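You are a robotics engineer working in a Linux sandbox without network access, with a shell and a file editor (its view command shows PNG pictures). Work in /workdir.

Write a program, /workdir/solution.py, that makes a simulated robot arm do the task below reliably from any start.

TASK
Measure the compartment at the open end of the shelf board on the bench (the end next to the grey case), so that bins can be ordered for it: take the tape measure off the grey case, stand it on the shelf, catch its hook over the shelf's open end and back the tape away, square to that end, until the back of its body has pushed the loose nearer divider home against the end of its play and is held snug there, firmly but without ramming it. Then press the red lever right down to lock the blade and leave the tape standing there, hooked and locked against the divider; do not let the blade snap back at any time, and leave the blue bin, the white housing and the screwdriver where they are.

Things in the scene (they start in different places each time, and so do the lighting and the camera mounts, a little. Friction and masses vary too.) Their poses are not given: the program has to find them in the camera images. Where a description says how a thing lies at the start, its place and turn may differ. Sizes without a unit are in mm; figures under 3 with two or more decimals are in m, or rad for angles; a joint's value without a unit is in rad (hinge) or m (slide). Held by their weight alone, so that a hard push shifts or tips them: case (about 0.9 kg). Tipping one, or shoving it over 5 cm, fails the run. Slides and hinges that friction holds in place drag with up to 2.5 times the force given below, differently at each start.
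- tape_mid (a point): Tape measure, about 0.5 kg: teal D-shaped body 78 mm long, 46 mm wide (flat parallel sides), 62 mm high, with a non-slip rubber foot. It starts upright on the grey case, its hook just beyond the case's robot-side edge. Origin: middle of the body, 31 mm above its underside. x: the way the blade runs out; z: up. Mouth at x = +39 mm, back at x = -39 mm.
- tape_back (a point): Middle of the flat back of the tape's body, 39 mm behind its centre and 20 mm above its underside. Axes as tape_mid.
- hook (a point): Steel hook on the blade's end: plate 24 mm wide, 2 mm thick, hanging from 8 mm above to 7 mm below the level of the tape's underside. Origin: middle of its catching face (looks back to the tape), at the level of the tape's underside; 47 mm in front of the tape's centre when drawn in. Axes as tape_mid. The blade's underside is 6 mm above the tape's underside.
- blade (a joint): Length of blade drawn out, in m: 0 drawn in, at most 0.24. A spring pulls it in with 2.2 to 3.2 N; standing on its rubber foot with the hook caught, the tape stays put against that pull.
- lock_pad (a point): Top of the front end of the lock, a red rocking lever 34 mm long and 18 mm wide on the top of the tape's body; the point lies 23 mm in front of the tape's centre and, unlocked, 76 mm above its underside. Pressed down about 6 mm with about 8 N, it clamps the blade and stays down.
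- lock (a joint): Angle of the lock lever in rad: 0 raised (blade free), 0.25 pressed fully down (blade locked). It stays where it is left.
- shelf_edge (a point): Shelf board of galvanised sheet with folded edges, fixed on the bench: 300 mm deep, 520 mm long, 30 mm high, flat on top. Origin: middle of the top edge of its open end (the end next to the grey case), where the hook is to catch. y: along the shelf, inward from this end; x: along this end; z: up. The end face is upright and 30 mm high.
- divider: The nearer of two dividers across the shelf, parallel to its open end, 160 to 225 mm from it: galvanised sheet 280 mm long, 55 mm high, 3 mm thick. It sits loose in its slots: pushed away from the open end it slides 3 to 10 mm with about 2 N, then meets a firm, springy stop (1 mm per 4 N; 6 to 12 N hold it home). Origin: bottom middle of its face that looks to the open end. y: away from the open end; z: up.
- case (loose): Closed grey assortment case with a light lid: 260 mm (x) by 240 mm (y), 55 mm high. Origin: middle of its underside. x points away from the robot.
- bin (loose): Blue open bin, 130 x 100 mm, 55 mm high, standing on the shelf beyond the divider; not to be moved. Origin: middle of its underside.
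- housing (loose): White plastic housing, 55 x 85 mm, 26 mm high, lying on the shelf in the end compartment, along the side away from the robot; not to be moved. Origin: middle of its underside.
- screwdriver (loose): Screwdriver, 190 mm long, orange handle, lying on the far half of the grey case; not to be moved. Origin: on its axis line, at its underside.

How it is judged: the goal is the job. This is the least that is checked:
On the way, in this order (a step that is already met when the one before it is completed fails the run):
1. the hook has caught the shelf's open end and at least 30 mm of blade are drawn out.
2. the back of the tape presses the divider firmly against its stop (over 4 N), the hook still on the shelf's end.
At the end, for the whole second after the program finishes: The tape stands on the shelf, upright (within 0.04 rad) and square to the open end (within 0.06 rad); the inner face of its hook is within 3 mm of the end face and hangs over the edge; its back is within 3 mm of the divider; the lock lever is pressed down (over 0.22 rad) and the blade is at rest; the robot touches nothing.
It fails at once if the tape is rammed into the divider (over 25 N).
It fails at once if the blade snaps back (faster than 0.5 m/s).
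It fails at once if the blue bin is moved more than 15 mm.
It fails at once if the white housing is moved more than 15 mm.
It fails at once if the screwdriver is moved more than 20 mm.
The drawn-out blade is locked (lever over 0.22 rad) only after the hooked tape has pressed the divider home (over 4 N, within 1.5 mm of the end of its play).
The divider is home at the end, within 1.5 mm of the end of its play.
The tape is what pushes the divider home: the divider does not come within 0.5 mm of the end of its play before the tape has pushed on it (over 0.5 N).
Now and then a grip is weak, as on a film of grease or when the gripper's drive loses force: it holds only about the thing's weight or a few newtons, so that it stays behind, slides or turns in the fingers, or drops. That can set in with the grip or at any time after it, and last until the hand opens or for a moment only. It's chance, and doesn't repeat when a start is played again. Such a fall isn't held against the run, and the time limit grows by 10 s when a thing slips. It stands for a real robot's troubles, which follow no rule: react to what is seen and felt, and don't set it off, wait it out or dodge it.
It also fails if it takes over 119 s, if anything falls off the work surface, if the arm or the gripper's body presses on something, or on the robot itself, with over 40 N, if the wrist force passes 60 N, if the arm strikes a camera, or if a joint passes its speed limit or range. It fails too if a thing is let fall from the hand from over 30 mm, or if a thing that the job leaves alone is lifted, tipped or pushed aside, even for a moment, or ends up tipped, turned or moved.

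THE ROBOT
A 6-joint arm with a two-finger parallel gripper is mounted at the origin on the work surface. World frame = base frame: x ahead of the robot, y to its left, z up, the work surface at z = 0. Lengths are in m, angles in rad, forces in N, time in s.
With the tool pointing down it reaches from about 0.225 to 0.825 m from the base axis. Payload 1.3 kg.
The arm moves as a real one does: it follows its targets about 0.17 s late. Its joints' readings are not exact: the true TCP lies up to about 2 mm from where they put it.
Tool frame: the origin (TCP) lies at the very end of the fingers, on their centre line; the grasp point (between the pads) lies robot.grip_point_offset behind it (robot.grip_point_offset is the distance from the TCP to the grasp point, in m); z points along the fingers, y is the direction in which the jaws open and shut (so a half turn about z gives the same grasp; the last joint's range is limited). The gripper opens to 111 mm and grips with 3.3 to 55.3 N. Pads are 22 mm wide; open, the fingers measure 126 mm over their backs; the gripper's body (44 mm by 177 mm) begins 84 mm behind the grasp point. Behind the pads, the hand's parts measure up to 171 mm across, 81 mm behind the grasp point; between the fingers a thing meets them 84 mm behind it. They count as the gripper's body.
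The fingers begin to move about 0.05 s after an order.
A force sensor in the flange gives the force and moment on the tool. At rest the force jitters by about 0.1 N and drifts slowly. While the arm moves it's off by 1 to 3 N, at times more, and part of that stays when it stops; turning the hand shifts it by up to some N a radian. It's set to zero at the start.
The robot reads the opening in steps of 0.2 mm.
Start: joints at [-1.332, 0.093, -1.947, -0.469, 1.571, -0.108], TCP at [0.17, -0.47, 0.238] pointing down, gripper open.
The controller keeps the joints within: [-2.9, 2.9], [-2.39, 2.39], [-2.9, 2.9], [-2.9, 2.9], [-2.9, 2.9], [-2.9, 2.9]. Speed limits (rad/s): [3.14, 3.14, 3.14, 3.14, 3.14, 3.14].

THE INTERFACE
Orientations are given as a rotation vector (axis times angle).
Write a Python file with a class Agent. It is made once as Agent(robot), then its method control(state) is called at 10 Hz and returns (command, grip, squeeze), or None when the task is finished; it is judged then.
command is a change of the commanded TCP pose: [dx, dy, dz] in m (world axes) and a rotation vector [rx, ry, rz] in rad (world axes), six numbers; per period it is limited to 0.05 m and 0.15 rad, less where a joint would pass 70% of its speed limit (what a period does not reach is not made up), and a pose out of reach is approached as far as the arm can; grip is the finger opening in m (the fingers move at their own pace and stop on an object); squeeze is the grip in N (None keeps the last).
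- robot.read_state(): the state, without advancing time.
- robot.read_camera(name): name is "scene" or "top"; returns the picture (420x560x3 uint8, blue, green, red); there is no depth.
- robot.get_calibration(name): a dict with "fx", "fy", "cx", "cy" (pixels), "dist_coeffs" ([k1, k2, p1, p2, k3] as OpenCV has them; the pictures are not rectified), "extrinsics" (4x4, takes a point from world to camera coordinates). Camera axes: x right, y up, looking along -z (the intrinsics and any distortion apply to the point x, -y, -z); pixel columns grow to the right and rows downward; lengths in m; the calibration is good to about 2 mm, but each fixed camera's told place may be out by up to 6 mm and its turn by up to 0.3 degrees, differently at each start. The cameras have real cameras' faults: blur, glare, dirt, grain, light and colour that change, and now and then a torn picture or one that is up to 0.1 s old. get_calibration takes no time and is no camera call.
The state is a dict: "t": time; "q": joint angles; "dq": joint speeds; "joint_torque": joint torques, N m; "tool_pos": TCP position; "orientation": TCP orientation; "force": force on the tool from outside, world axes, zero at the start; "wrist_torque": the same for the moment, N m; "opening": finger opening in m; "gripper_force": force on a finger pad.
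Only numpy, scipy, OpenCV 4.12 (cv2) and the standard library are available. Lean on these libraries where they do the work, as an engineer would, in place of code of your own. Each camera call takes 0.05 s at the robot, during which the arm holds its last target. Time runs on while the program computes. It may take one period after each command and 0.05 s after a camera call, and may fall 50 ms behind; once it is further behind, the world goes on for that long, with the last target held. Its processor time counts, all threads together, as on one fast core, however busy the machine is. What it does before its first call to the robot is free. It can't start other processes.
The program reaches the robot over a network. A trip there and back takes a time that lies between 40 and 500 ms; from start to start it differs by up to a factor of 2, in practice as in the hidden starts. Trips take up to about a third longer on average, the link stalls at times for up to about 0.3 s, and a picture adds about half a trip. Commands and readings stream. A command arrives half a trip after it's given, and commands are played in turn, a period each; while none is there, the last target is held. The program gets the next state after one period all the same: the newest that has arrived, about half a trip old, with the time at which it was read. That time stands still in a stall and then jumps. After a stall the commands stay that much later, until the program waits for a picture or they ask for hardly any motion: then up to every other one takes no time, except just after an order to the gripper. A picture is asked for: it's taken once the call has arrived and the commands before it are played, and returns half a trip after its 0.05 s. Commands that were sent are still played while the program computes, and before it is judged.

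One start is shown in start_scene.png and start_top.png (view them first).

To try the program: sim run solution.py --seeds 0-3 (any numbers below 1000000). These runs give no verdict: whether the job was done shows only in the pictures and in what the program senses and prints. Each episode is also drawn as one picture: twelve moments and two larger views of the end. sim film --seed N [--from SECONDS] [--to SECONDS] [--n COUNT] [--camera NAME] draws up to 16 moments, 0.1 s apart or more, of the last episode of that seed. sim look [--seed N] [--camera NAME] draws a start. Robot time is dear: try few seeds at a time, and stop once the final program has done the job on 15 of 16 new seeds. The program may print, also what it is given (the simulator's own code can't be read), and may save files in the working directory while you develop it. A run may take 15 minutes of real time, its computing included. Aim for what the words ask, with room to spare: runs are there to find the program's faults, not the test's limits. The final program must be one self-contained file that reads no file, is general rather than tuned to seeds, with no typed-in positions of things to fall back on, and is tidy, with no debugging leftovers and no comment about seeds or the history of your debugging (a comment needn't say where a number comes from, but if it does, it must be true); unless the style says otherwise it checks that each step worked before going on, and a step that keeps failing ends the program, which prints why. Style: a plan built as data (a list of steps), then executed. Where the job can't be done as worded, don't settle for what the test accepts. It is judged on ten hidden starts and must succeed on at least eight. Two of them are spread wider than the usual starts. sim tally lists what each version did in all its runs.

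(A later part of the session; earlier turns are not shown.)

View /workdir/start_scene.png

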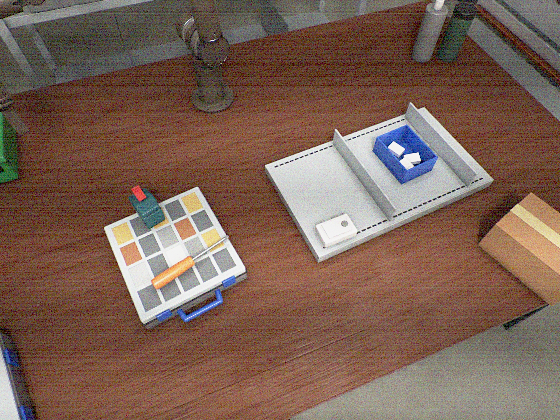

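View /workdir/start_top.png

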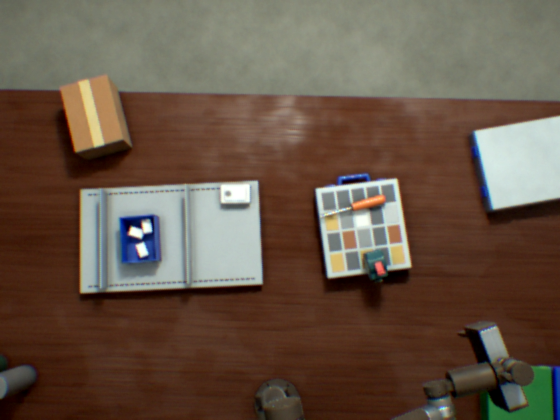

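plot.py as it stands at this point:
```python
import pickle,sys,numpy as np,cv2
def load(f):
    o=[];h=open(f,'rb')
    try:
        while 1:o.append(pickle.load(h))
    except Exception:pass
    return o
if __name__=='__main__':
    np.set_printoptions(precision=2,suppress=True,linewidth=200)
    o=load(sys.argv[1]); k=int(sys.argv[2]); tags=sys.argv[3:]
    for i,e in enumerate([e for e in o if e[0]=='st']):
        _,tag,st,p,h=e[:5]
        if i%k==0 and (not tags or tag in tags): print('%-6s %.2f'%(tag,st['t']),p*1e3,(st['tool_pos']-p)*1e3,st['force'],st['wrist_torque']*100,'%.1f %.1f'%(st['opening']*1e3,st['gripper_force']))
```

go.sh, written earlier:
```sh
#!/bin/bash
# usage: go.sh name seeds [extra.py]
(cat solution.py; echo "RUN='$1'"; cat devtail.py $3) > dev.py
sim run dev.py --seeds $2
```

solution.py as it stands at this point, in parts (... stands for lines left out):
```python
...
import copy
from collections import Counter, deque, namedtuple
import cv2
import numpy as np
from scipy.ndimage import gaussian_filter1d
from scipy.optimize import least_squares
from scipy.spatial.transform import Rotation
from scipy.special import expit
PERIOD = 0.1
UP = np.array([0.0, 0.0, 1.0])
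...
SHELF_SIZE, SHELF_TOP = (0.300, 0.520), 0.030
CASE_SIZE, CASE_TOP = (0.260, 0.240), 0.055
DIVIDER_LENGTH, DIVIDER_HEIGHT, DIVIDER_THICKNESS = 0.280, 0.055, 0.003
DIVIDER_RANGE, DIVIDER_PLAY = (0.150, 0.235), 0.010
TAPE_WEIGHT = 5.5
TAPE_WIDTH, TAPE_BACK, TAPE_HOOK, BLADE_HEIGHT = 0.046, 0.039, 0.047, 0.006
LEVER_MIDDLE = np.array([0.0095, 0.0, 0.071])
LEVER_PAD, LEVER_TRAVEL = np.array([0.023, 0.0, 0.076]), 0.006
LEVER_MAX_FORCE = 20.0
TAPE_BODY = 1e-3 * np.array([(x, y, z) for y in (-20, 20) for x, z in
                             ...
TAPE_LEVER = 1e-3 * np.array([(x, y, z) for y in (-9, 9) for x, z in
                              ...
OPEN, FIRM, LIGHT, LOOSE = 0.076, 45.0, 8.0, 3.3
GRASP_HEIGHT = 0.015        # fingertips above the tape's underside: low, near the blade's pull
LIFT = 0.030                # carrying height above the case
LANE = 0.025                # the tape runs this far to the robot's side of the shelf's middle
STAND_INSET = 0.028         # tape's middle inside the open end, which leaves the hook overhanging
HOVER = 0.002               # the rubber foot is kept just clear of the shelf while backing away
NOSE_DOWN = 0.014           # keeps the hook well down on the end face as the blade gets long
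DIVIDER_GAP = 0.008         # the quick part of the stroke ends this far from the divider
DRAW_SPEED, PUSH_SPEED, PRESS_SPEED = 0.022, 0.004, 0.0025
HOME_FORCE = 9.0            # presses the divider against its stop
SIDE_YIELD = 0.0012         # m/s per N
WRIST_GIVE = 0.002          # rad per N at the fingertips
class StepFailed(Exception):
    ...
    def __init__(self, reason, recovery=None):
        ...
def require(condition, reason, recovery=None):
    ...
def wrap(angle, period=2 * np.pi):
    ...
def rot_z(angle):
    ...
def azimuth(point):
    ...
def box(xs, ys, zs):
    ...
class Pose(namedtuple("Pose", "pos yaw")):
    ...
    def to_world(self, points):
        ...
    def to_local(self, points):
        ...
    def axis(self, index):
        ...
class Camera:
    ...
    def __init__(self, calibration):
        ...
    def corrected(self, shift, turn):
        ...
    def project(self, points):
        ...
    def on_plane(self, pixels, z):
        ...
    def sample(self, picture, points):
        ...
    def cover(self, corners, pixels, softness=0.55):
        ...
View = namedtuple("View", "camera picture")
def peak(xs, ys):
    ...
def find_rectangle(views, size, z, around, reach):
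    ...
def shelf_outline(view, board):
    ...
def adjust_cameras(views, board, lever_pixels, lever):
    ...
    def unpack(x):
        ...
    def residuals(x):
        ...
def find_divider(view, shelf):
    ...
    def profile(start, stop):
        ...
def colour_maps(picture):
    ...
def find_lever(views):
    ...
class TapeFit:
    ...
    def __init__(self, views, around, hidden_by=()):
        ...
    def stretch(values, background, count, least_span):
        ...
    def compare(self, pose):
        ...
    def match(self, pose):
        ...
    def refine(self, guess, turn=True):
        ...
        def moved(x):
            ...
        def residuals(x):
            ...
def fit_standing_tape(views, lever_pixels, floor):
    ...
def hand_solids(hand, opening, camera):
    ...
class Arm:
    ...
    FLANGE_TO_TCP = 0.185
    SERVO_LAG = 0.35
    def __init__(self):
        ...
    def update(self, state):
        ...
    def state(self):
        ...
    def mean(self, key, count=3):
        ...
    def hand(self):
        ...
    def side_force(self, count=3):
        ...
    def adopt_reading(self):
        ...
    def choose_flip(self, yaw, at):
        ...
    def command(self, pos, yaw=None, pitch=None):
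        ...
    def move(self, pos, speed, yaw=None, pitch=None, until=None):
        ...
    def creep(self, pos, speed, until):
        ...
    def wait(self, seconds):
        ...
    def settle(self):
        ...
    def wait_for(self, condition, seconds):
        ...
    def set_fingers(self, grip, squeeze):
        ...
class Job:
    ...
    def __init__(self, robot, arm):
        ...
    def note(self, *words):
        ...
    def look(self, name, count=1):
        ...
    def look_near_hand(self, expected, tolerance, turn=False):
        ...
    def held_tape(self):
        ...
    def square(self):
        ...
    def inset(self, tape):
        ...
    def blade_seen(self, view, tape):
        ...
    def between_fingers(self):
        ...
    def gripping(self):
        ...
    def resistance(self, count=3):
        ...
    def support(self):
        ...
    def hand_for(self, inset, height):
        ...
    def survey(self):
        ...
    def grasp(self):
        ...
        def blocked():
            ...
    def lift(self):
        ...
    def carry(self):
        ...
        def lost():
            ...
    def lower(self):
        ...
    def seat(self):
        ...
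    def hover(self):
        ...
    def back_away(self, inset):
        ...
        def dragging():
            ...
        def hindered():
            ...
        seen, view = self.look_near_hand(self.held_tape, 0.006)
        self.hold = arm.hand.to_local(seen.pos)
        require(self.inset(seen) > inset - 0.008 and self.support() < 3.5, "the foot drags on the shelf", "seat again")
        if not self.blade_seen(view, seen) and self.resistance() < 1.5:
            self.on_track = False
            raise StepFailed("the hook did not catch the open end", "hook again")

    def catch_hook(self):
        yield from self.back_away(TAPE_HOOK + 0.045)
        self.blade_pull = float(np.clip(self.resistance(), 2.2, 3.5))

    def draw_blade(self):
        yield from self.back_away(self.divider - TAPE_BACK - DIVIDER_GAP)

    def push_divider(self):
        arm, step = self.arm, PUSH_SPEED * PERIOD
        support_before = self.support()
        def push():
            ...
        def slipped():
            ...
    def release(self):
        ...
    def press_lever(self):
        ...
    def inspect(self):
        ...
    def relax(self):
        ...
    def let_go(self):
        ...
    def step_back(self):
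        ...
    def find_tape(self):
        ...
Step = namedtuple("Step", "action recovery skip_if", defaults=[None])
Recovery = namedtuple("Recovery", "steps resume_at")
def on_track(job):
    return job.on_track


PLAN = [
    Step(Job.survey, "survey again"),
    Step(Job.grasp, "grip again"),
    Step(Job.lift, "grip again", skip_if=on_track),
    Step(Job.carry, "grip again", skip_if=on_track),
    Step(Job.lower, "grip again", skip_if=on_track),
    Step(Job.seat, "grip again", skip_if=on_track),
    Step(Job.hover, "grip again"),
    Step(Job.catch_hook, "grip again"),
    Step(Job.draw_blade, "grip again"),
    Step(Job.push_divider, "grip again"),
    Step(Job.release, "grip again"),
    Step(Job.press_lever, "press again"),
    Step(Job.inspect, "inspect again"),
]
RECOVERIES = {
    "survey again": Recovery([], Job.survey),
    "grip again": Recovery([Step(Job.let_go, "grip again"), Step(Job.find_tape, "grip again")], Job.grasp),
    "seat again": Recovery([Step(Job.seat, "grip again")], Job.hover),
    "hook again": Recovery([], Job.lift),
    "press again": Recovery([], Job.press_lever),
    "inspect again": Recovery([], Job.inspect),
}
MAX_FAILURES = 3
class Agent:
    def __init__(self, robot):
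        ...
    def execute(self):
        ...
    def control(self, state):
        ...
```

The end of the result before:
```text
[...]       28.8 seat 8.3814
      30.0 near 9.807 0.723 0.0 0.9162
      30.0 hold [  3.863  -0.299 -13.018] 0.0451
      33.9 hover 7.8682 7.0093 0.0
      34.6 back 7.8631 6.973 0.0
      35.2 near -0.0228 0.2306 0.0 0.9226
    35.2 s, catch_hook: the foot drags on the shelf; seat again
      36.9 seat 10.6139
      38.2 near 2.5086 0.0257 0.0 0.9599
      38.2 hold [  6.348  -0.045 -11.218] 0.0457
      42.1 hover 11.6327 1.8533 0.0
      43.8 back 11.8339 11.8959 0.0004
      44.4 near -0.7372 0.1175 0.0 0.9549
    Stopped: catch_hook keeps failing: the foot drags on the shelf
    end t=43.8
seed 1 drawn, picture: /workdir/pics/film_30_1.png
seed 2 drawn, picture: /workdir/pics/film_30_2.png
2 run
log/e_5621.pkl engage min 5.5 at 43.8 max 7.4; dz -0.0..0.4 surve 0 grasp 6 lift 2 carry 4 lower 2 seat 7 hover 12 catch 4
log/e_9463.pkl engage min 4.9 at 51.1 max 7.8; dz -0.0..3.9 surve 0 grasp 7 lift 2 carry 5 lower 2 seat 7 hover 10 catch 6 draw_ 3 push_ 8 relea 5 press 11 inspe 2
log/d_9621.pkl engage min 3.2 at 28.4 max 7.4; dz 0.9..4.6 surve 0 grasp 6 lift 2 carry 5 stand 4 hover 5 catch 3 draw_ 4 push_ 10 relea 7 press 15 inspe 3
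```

```bash
cd /workdir; cat > kin.py <<'E'
from plot import load
import numpy as np,glob,sys
from scipy.spatial.transform import Rotation as R
from scipy.optimize import least_squares
np.set_printoptions(precision=1,suppress=True,linewidth=220)
S=[e[2] for f in glob.glob('log/[b-e]_*') for e in load(f) if e[0]=='st'][::25]
Q=np.array([s['q'] for s in S]);P=np.array([s['tool_pos'] for s in S]);O=R.from_rotvec([s['orientation'] for s in S])
q0=np.array([0,.43,-2.26,-1.117,1.571,-1.6])
def fk(x,Q):
    # product of exponentials about q0
    rot=R.from_rotvec(np.tile(x[39:42],(len(Q),1))); p=np.tile(x[36:39],(len(Q),1))
    for j in range(5,-1,-1):
        w=x[6*j:6*j+3]/np.linalg.norm(x[6*j:6*j+3]); c=x[6*j+3:6*j+6]; r=R.from_rotvec((Q[:,j:j+1]-q0[j])*w)
        p=r.apply(p-c)+c; rot=r*rot
    return p,rot
x0=np.r_[0,0,1,0,0,0, 0,1,0,0,0,.15, 0,-1,0,.15,0,.5, 0,1,0,.45,0,.25, 1,0,0,.47,0,.25, 0,0,-1,.47,0,0, .47,0,.05, (R.from_rotvec([0,0,1.6])*R.from_rotvec([np.pi,0,0])).as_rotvec()]
def res(x):
    p,r=fk(x,Q); return np.r_[(p-P).ravel(),.2*(r*O.inv()).as_rotvec().ravel(),1e-4*(x-x0)]
f=least_squares(res,x0,max_nfev=60); X=f.x; np.save('kin.npy',X)
print(np.abs(f.fun).max()); print(X.reshape(-1,6)*1e3)
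E
python3 kin.py
cat > jt.py <<'E'
exec(open('kin.py').read().split('S=[e')[0]); src=open('kin.py').read(); exec(src[src.index('q0='):src.index('x0=')]); X=np.load('kin.npy')
o=[e for e in load(sys.argv[1]) if e[0]=='st']; t0,t1=map(float,sys.argv[2:4]); k=int(sys.argv[4]); d=6
for i,e in enumerate(o):
    st=e[2]
    if t0<=st['t']<=t1 and i%k==0:
        c=o[i-d]; pitch=.014 if c[1] in('hover','catch_hook','draw_blade') else 0
        Rc=R.from_euler('ZYZ',[c[4],pitch,np.pi])*R.from_rotvec([np.pi,0,0])
        def r(q): p,ro=fk(X,q[None]); return np.r_[p[0]-c[3],(ro*Rc.inv()).as_rotvec()[0]]
        qc=least_squares(r,st['q']).x
        print(e[1][:5],'%.1f'%st['t'],'zc %.1f z %.1f'%(c[3][2]*1e3,st['tool_pos'][2]*1e3),'q',st['q'][1:4]*1e3,'err',(qc-st['q'])[:5]*1e3,'tau',st['joint_torque'][:5],'Fz %.1f'%st['force'][2])
E
python3 jt.py log/e_5621.pkl 16.5 27 2; echo; python3 jt.py log/d_9621.pkl 20 30 3
```

```text
1.316306280013775e-05
[[    0.     -0.   1000.     -0.      0.     -0. ]
 [    0.   1000.      0.      0.      0.    206. ]
 [   -0.  -1000.     -0.    171.2     0.    579.3]
 [    0.   1000.      0.    318.4    -0.    275.8]
 [ 1000.      0.     -2.2   470.1    53.7   275.4]
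 [   -2.2     0.2 -1000.    476.     53.8    -0. ]
 [  476.1    53.7    51.6  2190.   2254.9    -2.2]]
lower 16.7 zc 100.0 z 100.1 q [  435.5 -1989.3  -853.3] err [-0.   0.2 -0.4 -1.3  0.2] tau [  2.1 -22.3   8.1  -2.    0.1] Fz -6.7
lower 16.8 zc 100.0 z 100.1 q [  435.4 -1989.2  -853.3] err [-0.3  0.2 -0.5 -1.3  0.9] tau [  1.7 -21.9   8.2  -1.9   0.1] Fz -6.5
lower 17.1 zc 97.8 z 100.3 q [  435.6 -1989.5  -855.9] err [-0.9  4.5 -2.3 -5.1  0.8] tau [  1.6 -10.1   6.3  -4.5   0.1] Fz -6.6
lower 17.3 zc 91.6 z 96.1 q [  444.9 -1993.3  -870.9] err [-0.9  8.  -4.  -8.4  0.3] tau [  1.5 -10.1   6.4  -4.3   0.1] Fz -5.9
lower 17.5 zc 82.4 z 85.9 q [  465.2 -2001.1  -895.9] err [ -0.9   6.8  -3.8 -10.3   0.1] tau [  1.3 -10.2   6.1  -4.2   0.1] Fz -6.7
lower 17.7 zc 71.8 z 75.0 q [  488.  -2009.3  -925.4] err [ -0.9   6.6  -3.7 -11.3  -0. ] tau [  1.1 -10.5   6.   -4.3   0.1] Fz -5.9
seat 17.9 zc 61.8 z 64.3 q [  511.4 -2016.7  -956. ] err [-0.9  5.4 -3.  -9.7 -0.1] tau [  1.  -10.7   5.8  -4.3   0.1] Fz -6.2
seat 18.1 zc 53.9 z 55.3 q [  531.3 -2022.4  -981.7] err [-0.9  3.1 -2.1 -6.5 -0. ] tau [  0.8 -10.8   5.6  -4.3   0.1] Fz -6.0
seat 18.2 zc 49.6 z 52.2 q [  538.3 -2024.2  -990.5] err [-0.9  5.9 -2.7 -9.8 -0. ] tau [  0.7 -10.9   5.6  -4.3   0.1] Fz -5.3
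seat 18.5 zc 48.9 z 50.6 q [  543.1 -2025.7 -1000.4] err [-1.2  2.7 -1.6 -1.9  0.1] tau [ 0.4 -8.   5.3 -4.1  0.1] Fz 2.3
seat 18.7 zc 47.8 z 50.6 q [  543.6 -2026.1 -1003.2] err [-1.2  4.6 -1.8 -2.1  0.3] tau [ 0.4 -6.5  5.1 -4.   0.2] Fz 5.9
seat 18.9 zc 46.0 z 49.1 q [  547.2 -2026.9 -1007.7] err [-1.1  5.2 -1.9 -2.7  2.8] tau [ 0.4 -6.7  5.1 -4.   0.1] Fz 5.8
seat 19.0 zc 44.0 z 48.2 q [  549.3 -2027.3 -1010.4] err [-1.   7.6 -2.5 -5.5  3.2] tau [ 0.4 -6.7  5.1 -4.   0.1] Fz 5.4
seat 19.2 zc 42.6 z 46.0 q [  554.4 -2028.4 -1016.7] err [-0.9  5.9 -2.1 -3.3  3.6] tau [ 0.4 -6.7  5.  -4.   0.1] Fz 5.3
seat 19.4 zc 42.0 z 44.7 q [  557.3 -2029.  -1020.1] err [-0.7  4.3 -1.8 -1.5  3.5] tau [ 0.4 -6.8  5.  -4.   0.1] Fz 5.5
seat 19.7 zc 42.0 z 44.6 q [  557.7 -2029.1 -1020.8] err [-0.7  3.9 -1.7 -0.8  3.5] tau [ 0.4 -6.6  5.  -3.9  0.1] Fz 5.4
seat 19.9 zc 42.0 z 44.6 q [  557.7 -2029.1 -1020.9] err [-0.7  3.9 -1.7 -0.8  3.5] tau [ 0.4 -6.6  5.  -4.   0.1] Fz 5.4
seat 20.0 zc 42.0 z 44.4 q [  558.1 -2029.5 -1021.6] err [-0.7  3.6 -1.3  0.   3.9] tau [ 0.4 -6.5  5.3 -3.9  0.1] Fz -12.3
seat 20.3 zc 42.0 z 44.1 q [  559.1 -2028.8 -1021.5] err [-0.5  2.5 -2.  -0.1  3.1] tau [ 0.3 -6.2  4.8 -3.2  0.4] Fz 6.9
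hover 21.0 zc 42.0 z 44.1 q [  559.1 -2028.9 -1021.7] err [-0.5  2.6 -1.9  0.1  3.2] tau [ 0.3 -6.2  4.8 -3.2  0.4] Fz 6.6
hover 21.3 zc 42.0 z 44.1 q [  559.1 -2028.9 -1021.7] err [-0.5  2.6 -1.9  0.1  3.2] tau [ 0.3 -6.2  4.8 -3.2  0.4] Fz 6.5
hover 21.4 zc 42.0 z 44.1 q [  559.1 -2028.9 -1021.7] err [-0.5  2.6 -1.9  0.1  3.1] tau [-0.  -7.2  4.9 -2.9  0.4] Fz 6.4
hover 21.7 zc 43.4 z 44.1 q [  558.9 -2028.4 -1020. ] err [-4.7 -1.  -0.9  5.7 13.5] tau [ -1.6 -14.3   5.8  -1.4   0.6] Fz 7.4
hover 21.9 zc 45.7 z 44.0 q [  558.6 -2027.6 -1017.2] err [-2.7 -6.  -0.6  9.3  8.4] tau [ -1.6 -17.5   6.3  -0.8   0.6] Fz 8.1
hover 22.1 zc 46.1 z 44.0 q [  558.7 -2027.4 -1016.7] err [-1.9 -6.9 -0.6  9.9  6.5] tau [ -1.6 -17.8   6.4  -0.7   0.6] Fz 6.8
hover 22.3 zc 46.1 z 44.0 q [  558.7 -2027.4 -1016.6] err [-1.8 -6.9 -0.7  9.8  6.2] tau [ -1.6 -17.8   6.4  -0.6   0.6] Fz 7.3
hover 22.4 zc 46.1 z 44.0 q [  558.7 -2027.4 -1016.6] err [-1.8 -6.9 -0.6  9.8  6.2] tau [ -1.6 -17.8   6.4  -0.6   0.6] Fz 7.4
hover 22.6 zc 46.1 z 44.0 q [  558.7 -2027.4 -1016.6] err [-1.8 -6.9 -0.6  9.8  6.2] tau [ -1.6 -17.8   6.4  -0.6   0.6] Fz 7.3
hover 22.8 zc 46.1 z 44.0 q [  558.7 -2027.4 -1016.6] err [-1.8 -6.9 -0.6  9.8  6.2] tau [ -1.6 -17.8   6.4  -0.6   0.6] Fz 7.2
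hover 23.0 zc 46.1 z 44.0 q [  558.7 -2027.4 -1016.6] err [-1.8 -6.9 -0.6  9.8  6.2] tau [ -1.6 -17.8   6.4  -0.6   0.6] Fz 7.3
hover 23.2 zc 46.1 z 44.0 q [  558.7 -2027.4 -1016.6] err [-1.8 -6.9 -0.6  9.8  6.2] tau [ -1.6 -17.8   6.4  -0.6   0.6] Fz 7.4
hover 23.4 zc 46.1 z 44.0 q [  558.7 -2027.4 -1016.6] err [-1.8 -6.9 -0.6  9.8  6.2] tau [ -1.6 -17.8   6.4  -0.6   0.6] Fz 7.4
hover 23.6 zc 46.1 z 44.0 q [  558.7 -2027.4 -1016.6] err [-1.8 -6.9 -0.7  9.8  6.2] tau [ -1.6 -17.8   6.4  -0.6   0.6] Fz 7.7
hover 23.8 zc 46.1 z 44.0 q [  558.7 -2027.4 -1016.6] err [-1.8 -6.9 -0.6  9.8  6.2] tau [ -1.6 -17.8   6.4  -0.6   0.6] Fz 7.6
hover 24.1 zc 46.1 z 44.0 q [  558.7 -2027.4 -1016.6] err [-1.8 -6.9 -0.6  9.8  6.2] tau [ -1.6 -17.8   6.4  -0.6   0.6] Fz 7.6
hover 24.2 zc 46.1 z 44.0 q [  558.7 -2027.4 -1016.6] err [-1.8 -6.9 -0.6  9.8  6.2] tau [ -1.6 -17.8   6.4  -0.6   0.6] Fz 7.6
hover 24.4 zc 46.1 z 44.0 q [  558.7 -2027.4 -1016.6] err [-1.8 -6.9 -0.6  9.8  6.2] tau [ -1.6 -17.8   6.4  -0.6   0.6] Fz 7.6
hover 24.6 zc 46.1 z 44.0 q [  558.7 -2027.4 -1016.6] err [-1.8 -6.9 -0.7  9.8  6.2] tau [ -1.6 -17.8   6.4  -0.6   0.6] Fz 7.8
hover 24.8 zc 46.1 z 44.0 q [  558.7 -2027.4 -1016.6] err [-1.8 -6.9 -0.6  9.8  6.2] tau [ -1.6 -17.8   6.4  -0.6   0.6] Fz 7.7
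catch 25.0 zc 46.1 z 44.0 q [  558.7 -2027.4 -1016.6] err [-1.8 -6.9 -0.6  9.8  6.2] tau [ -1.6 -17.8   6.4  -0.6   0.5] Fz 7.8
catch 25.2 zc 46.1 z 44.0 q [  558.7 -2027.4 -1016.6] err [-1.8 -6.9 -0.6  9.8  6.2] tau [ -1.6 -17.8   6.4  -0.6   0.6] Fz 7.6
catch 25.5 zc 46.1 z 44.0 q [  558.7 -2027.4 -1016.6] err [-1.8 -6.9 -0.6  9.8  6.2] tau [  0.1 -17.9   6.3  -0.6   0.6] Fz 7.7
catch 25.7 zc 46.1 z 44.0 q [  558.8 -2027.3 -1016.8] err [ 6.  -7.2 -1.2  9.6  6.4] tau [  1.8 -18.1   6.1  -0.8   0.6] Fz 7.3
catch 25.9 zc 46.1 z 43.9 q [  559.  -2027.2 -1017. ] err [12.2 -7.5 -1.7  9.5 10.1] tau [  2.5 -18.2   5.9  -0.9   0.6] Fz 5.3
catch 26.0 zc 46.1 z 43.9 q [  558.8 -2026.7 -1015.3] err [17.2 -7.4 -2.5  7.4 14.6] tau [  6.  -20.2   5.5  -0.3   1.3] Fz 2.4
catch 26.3 zc 46.1 z 44.0 q [  557.8 -2027.3 -1013.3] err [16.3 -6.5 -2.   5.1 18.4] tau [  6.4 -19.9   5.4  -0.7   1.3] Fz 2.3
catch 26.4 zc 46.1 z 44.0 q [  557.8 -2027.3 -1013.2] err [20.2 -6.4 -2.1  4.9 18.7] tau [  6.4 -19.9   5.4  -0.7   1.3] Fz 2.2
catch 26.7 zc 46.1 z 44.0 q [  557.8 -2027.3 -1013.2] err [15.8 -6.4 -2.1  4.9 18.9] tau [  6.5 -19.9   5.4  -0.8   1.3] Fz 2.4

hover 20.2 zc 42.0 z 44.2 q [  597.5 -1941.7  -971.9] err [-0.5  3.3 -1.5 -1.4  0.1] tau [ 0.9 -7.4  5.2 -4.   0.1] Fz 4.6
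hover 21.1 zc 42.0 z 44.2 q [  597.6 -1941.7  -971.9] err [-0.5  3.3 -1.5 -1.4  0.1] tau [ 0.9 -7.4  5.2 -4.   0.1] Fz 4.8
hover 21.4 zc 42.4 z 44.2 q [  597.5 -1941.7  -971.9] err [-5.7  2.  -1.4  1.  13.7] tau [ -0.3 -12.2   5.6  -2.5   0.3] Fz 4.7
hover 21.7 zc 45.8 z 44.2 q [  597.4 -1940.6  -968.9] err [-4.2 -5.2 -0.9  7.   9.6] tau [ -1.8 -19.7   6.3  -1.    0.5] Fz 3.6
hover 22.0 zc 46.2 z 44.5 q [  595.6 -1939.9  -962.6] err [-0.9 -4.2 -1.4  1.8  2. ] tau [ -1.6 -22.6   6.2  -0.6   0.2] Fz -0.8
hover 22.1 zc 46.2 z 44.6 q [  594.2 -1940.5  -959.2] err [-0.7 -2.9 -0.9 -1.6  1.8] tau [ -1.3 -23.7   6.2  -0.9   0. ] Fz -2.6
hover 22.6 zc 46.2 z 44.7 q [  592.7 -1941.3  -956.1] err [-0.8 -1.3 -0.  -4.7  2.4] tau [ -0.4 -25.3   6.2  -1.4  -0.1] Fz -4.4
hover 22.9 zc 46.2 z 44.7 q [  592.2 -1941.6  -955.1] err [-0.9 -0.8  0.3 -5.7  2.9] tau [  0.2 -25.8   6.2  -1.6  -0.1] Fz -5.2
hover 23.2 zc 46.2 z 44.8 q [  591.9 -1941.7  -954.5] err [-0.9 -0.6  0.4 -6.3  3.3] tau [  0.7 -26.1   6.2  -1.7  -0.1] Fz -5.3
hover 23.5 zc 46.2 z 44.8 q [  591.8 -1941.8  -954.3] err [-0.9 -0.4  0.5 -6.5  3.4] tau [  1.1 -26.2   6.2  -1.7  -0.1] Fz -5.6
hover 23.8 zc 46.2 z 44.8 q [  591.8 -1941.8  -954.3] err [-0.9 -0.4  0.5 -6.5  3.4] tau [  1.1 -26.3   6.2  -1.7  -0.1] Fz -5.4
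hover 24.1 zc 46.2 z 44.8 q [  591.8 -1941.8  -954.3] err [-0.9 -0.4  0.5 -6.5  3.4] tau [  1.1 -26.2   6.2  -1.7  -0.1] Fz -5.7
hover 24.4 zc 46.2 z 44.8 q [  591.8 -1941.8  -954.2] err [-0.9 -0.4  0.5 -6.6  3.4] tau [  1.1 -26.3   6.2  -1.7  -0.1] Fz -5.8
hover 24.7 zc 46.2 z 44.8 q [  591.8 -1941.8  -954.3] err [-0.9 -0.4  0.5 -6.5  3.4] tau [  1.1 -26.3   6.2  -1.7  -0.1] Fz -5.5
hover 25.0 zc 46.2 z 44.8 q [  591.8 -1941.8  -954.3] err [-0.9 -0.4  0.5 -6.5  3.4] tau [  1.1 -26.2   6.2  -1.7  -0.1] Fz -5.4
hover 25.2 zc 46.2 z 44.8 q [  591.8 -1941.8  -954.3] err [-0.9 -0.4  0.5 -6.6  3.4] tau [  1.1 -26.2   6.2  -1.7  -0.1] Fz -5.3
hover 25.6 zc 46.2 z 44.8 q [  591.8 -1941.8  -954.3] err [-0.9 -0.4  0.5 -6.5  3.4] tau [  1.1 -26.2   6.2  -1.7  -0.1] Fz -5.4
hover 25.8 zc 46.2 z 44.8 q [  591.8 -1941.8  -954.3] err [-0.9 -0.4  0.5 -6.5  3.4] tau [  1.1 -26.2   6.2  -1.7  -0.1] Fz -5.4
hover 26.2 zc 46.2 z 44.8 q [  591.8 -1941.8  -954.3] err [-0.9 -0.4  0.5 -6.5  3.4] tau [  1.1 -26.3   6.2  -1.7  -0.1] Fz -5.6
catch 26.5 zc 46.2 z 44.8 q [  591.8 -1941.8  -954.3] err [-0.9 -0.4  0.5 -6.5  3.4] tau [  1.1 -26.2   6.2  -1.7  -0.1] Fz -5.2
catch 26.7 zc 46.2 z 44.8 q [  591.8 -1941.8  -954.3] err [-0.9 -0.4  0.5 -6.5  3.4] tau [  1.2 -26.2   6.2  -1.7  -0.1] Fz -5.3
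catch 26.9 zc 46.2 z 44.7 q [  591.8 -1941.8  -954.2] err [ 2.3 -0.3  0.7 -6.5  4.2] tau [  1.8 -26.3   6.8  -2.7  -0. ] Fz -5.7
catch 27.4 zc 46.2 z 45.0 q [  591.9 -1942.1  -956.9] err [-1.1 -0.1  1.7 -3.7  3.1] tau [  1.6 -25.8   9.6  -4.2   0.1] Fz -6.4
catch 27.7 zc 46.2 z 45.4 q [  592.  -1941.1  -957.8] err [ 5.3  0.6  2.2 -2.2  5.6] tau [  3.9 -24.3  11.6  -4.2   0.3] Fz -6.3
catch 28.0 zc 46.2 z 46.7 q [  592.1 -1936.9  -957. ] err [ 3.   1.7  0.4 -2.1  6.2] tau [  3.3 -21.1  12.3  -4.1   0.8] Fz -6.9
catch 28.2 zc 46.2 z 47.9 q [  592.2 -1933.2  -956.9] err [ 4.   3.2  0.  -0.8  4.1] tau [  3.3 -16.7  12.5  -3.5   0.8] Fz -7.8
catch 28.4 zc 46.2 z 48.8 q [  592.2 -1930.8  -957. ] err [10.6  4.9  1.3  0.9  3.5] tau [  3.3 -12.6  12.5  -2.8   0.7] Fz -6.7
catch 28.9 zc 46.2 z 47.8 q [  597.6 -1923.8  -954.4] err [ 0.6  1.1 -2.6 -0.2  3.6] tau [  3.2 -11.1  11.1  -1.7   0.9] Fz -4.8
catch 29.2 zc 46.2 z 46.6 q [  599.6 -1922.9  -952.3] err [ 0.9  0.1 -1.4 -1.4  3.7] tau [  3.3 -11.1  11.1  -1.7   0.9] Fz -4.7
catch 29.4 zc 46.2 z 46.3 q [  600.1 -1922.3  -951.4] err [-1.4 -0.2 -1.6 -2.1  3.3] tau [  3.3 -11.1  11.1  -1.7   0.9] Fz -5.5
```

```bash
cd /workdir; cat > x1.py <<'E'
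def trials(self):
    arm=self.arm
    for name in ('slow','dither','updown','slow','dither','vslow'):
        z=self.stand_height; xy=arm.pos[:2]; P=lambda d:np.r_[xy,z+d]; tr=[]; t0=arm.state['t']
        def rec(g):
            for c in g:
                tr.append((arm.state['tool_pos'][2]-z)*1e3); yield c
        if name in('slow','vslow'):
            yield from rec(arm.move(P(0),.02))
            for a in np.linspace(0,1,22 if name=='slow' else 35): yield from rec([arm.command(P(a*.0022),pitch=a*NOSE_DOWN)])
        if name=='dither':
            yield from rec(arm.move(P(.0022),.01,pitch=NOSE_DOWN))
            for i in range(20): yield from rec([arm.command(P(.0022+(.0008 if i%4<2 else -.0008)))])
            yield arm.command(P(.0022))
        if name=='updown':
            yield from rec(arm.move(P(.009),.015,pitch=NOSE_DOWN)); yield from rec(arm.wait(.3)); yield from rec(arm.move(P(.0022),.007))
        yield from rec(arm.wait(2))
        print(name,np.round(tr[::3],1),'sup %.1f'%self.support(),'lat',(arm.state['tool_pos']-arm.pos)*1e3)
        if name!='vslow':
            self.stand_height=z+.001; yield from self.seat()
    raise SystemExit
def stop(self):
    try: yield from trials(self)
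    except SystemExit: pass
PLAN[6:]=[Step(stop,'grip again')]
E
./go.sh x 2 x1.py | grep -v '^      '
```

```text
seed 2: stopped at 119.01 s: out of time (119.01 s, 0.5 s of it while the program computed)
  peaks (forces smoothed over 0.04 s; joint_speed as a share of its limit): {'wrist_N': 14.35, 'joint_speed': 0.47}
  printed:
    log/x_5621.pkl
    slow [-0.  -0.  -0.  -0.  -0.  -0.  -0.  -0.  -0.   0.1  0.2  0.1  0.2  0.2  0.2] sup 10.8 lat [ 2.692  0.793 -2.042]
    dither [-0.  -0.  -0.  -0.   0.   0.2  0.2  0.2  0.2  0.2  0.2  0.2  0.2  0.2  0.2] sup 6.6 lat [ 0.182  1.536 -2.03 ]
    updown [ 0.   0.  -0.   0.2  3.2  7.9  8.4  9.6  5.1  3.5  2.5  2.3  2.2  2.2] sup -0.5 lat [0.862 1.363 0.024]
    slow [ 0.  0.  0.  0.  0. -0. -0. -0. -0. -0. -0. -0. -0. -0. -0.] sup 11.5 lat [ 1.71  -0.393 -2.221]
    47.6 s, stop: the tape does not stand on the shelf; grip again
    slow [-0.4 -0.4 -0.4 -0.4 -0.4 -0.4 -0.4 -0.4 -0.4 -0.3 -0.3 -0.3 -0.3 -0.3 -0.3] sup 12.6 lat [-0.641 -0.188 -2.491]
    68.9 s, stop: the tape does not stand on the shelf; grip again
    slow [-0.5 -0.5 -0.5 -0.5 -0.5 -0.5 -0.5 -0.4 -0.1  0.1  0.4  1.2  1.8  2.   2.1] sup -1.0 lat [-0.004 -1.807  0.537]
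    dither [-0.   0.  -0.  -0.   0.6  1.   1.   2.1  2.2  2.   2.2  2.3  2.2  2.3  2.3  2.4  2.4] sup -0.8 lat [-0.246 -1.202  0.093]
    updown [ 0.  -0.  -0.   0.   1.1  5.4  8.5  8.6  8.8  4.2  3.5  2.5  2.4  2.4  2.4] sup -0.5 lat [ 0.02  -1.402  0.192]
    slow [-0.  0.  0.  0. -0. -0.  0.  0.  0.  0.  0.  0.  0.  0.  0.] sup 11.9 lat [ 0.804 -1.106 -2.172]
    dither [-0.  -0.  -0.  -0.   0.   0.2  0.5  0.6  0.7  0.7  0.9  1.5  1.6  2.7  2.6] sup -0.8 lat [ 0.227 -1.309  0.434]
seed 2 drawn, picture: /workdir/pics/film_31_2.png
1 run
```

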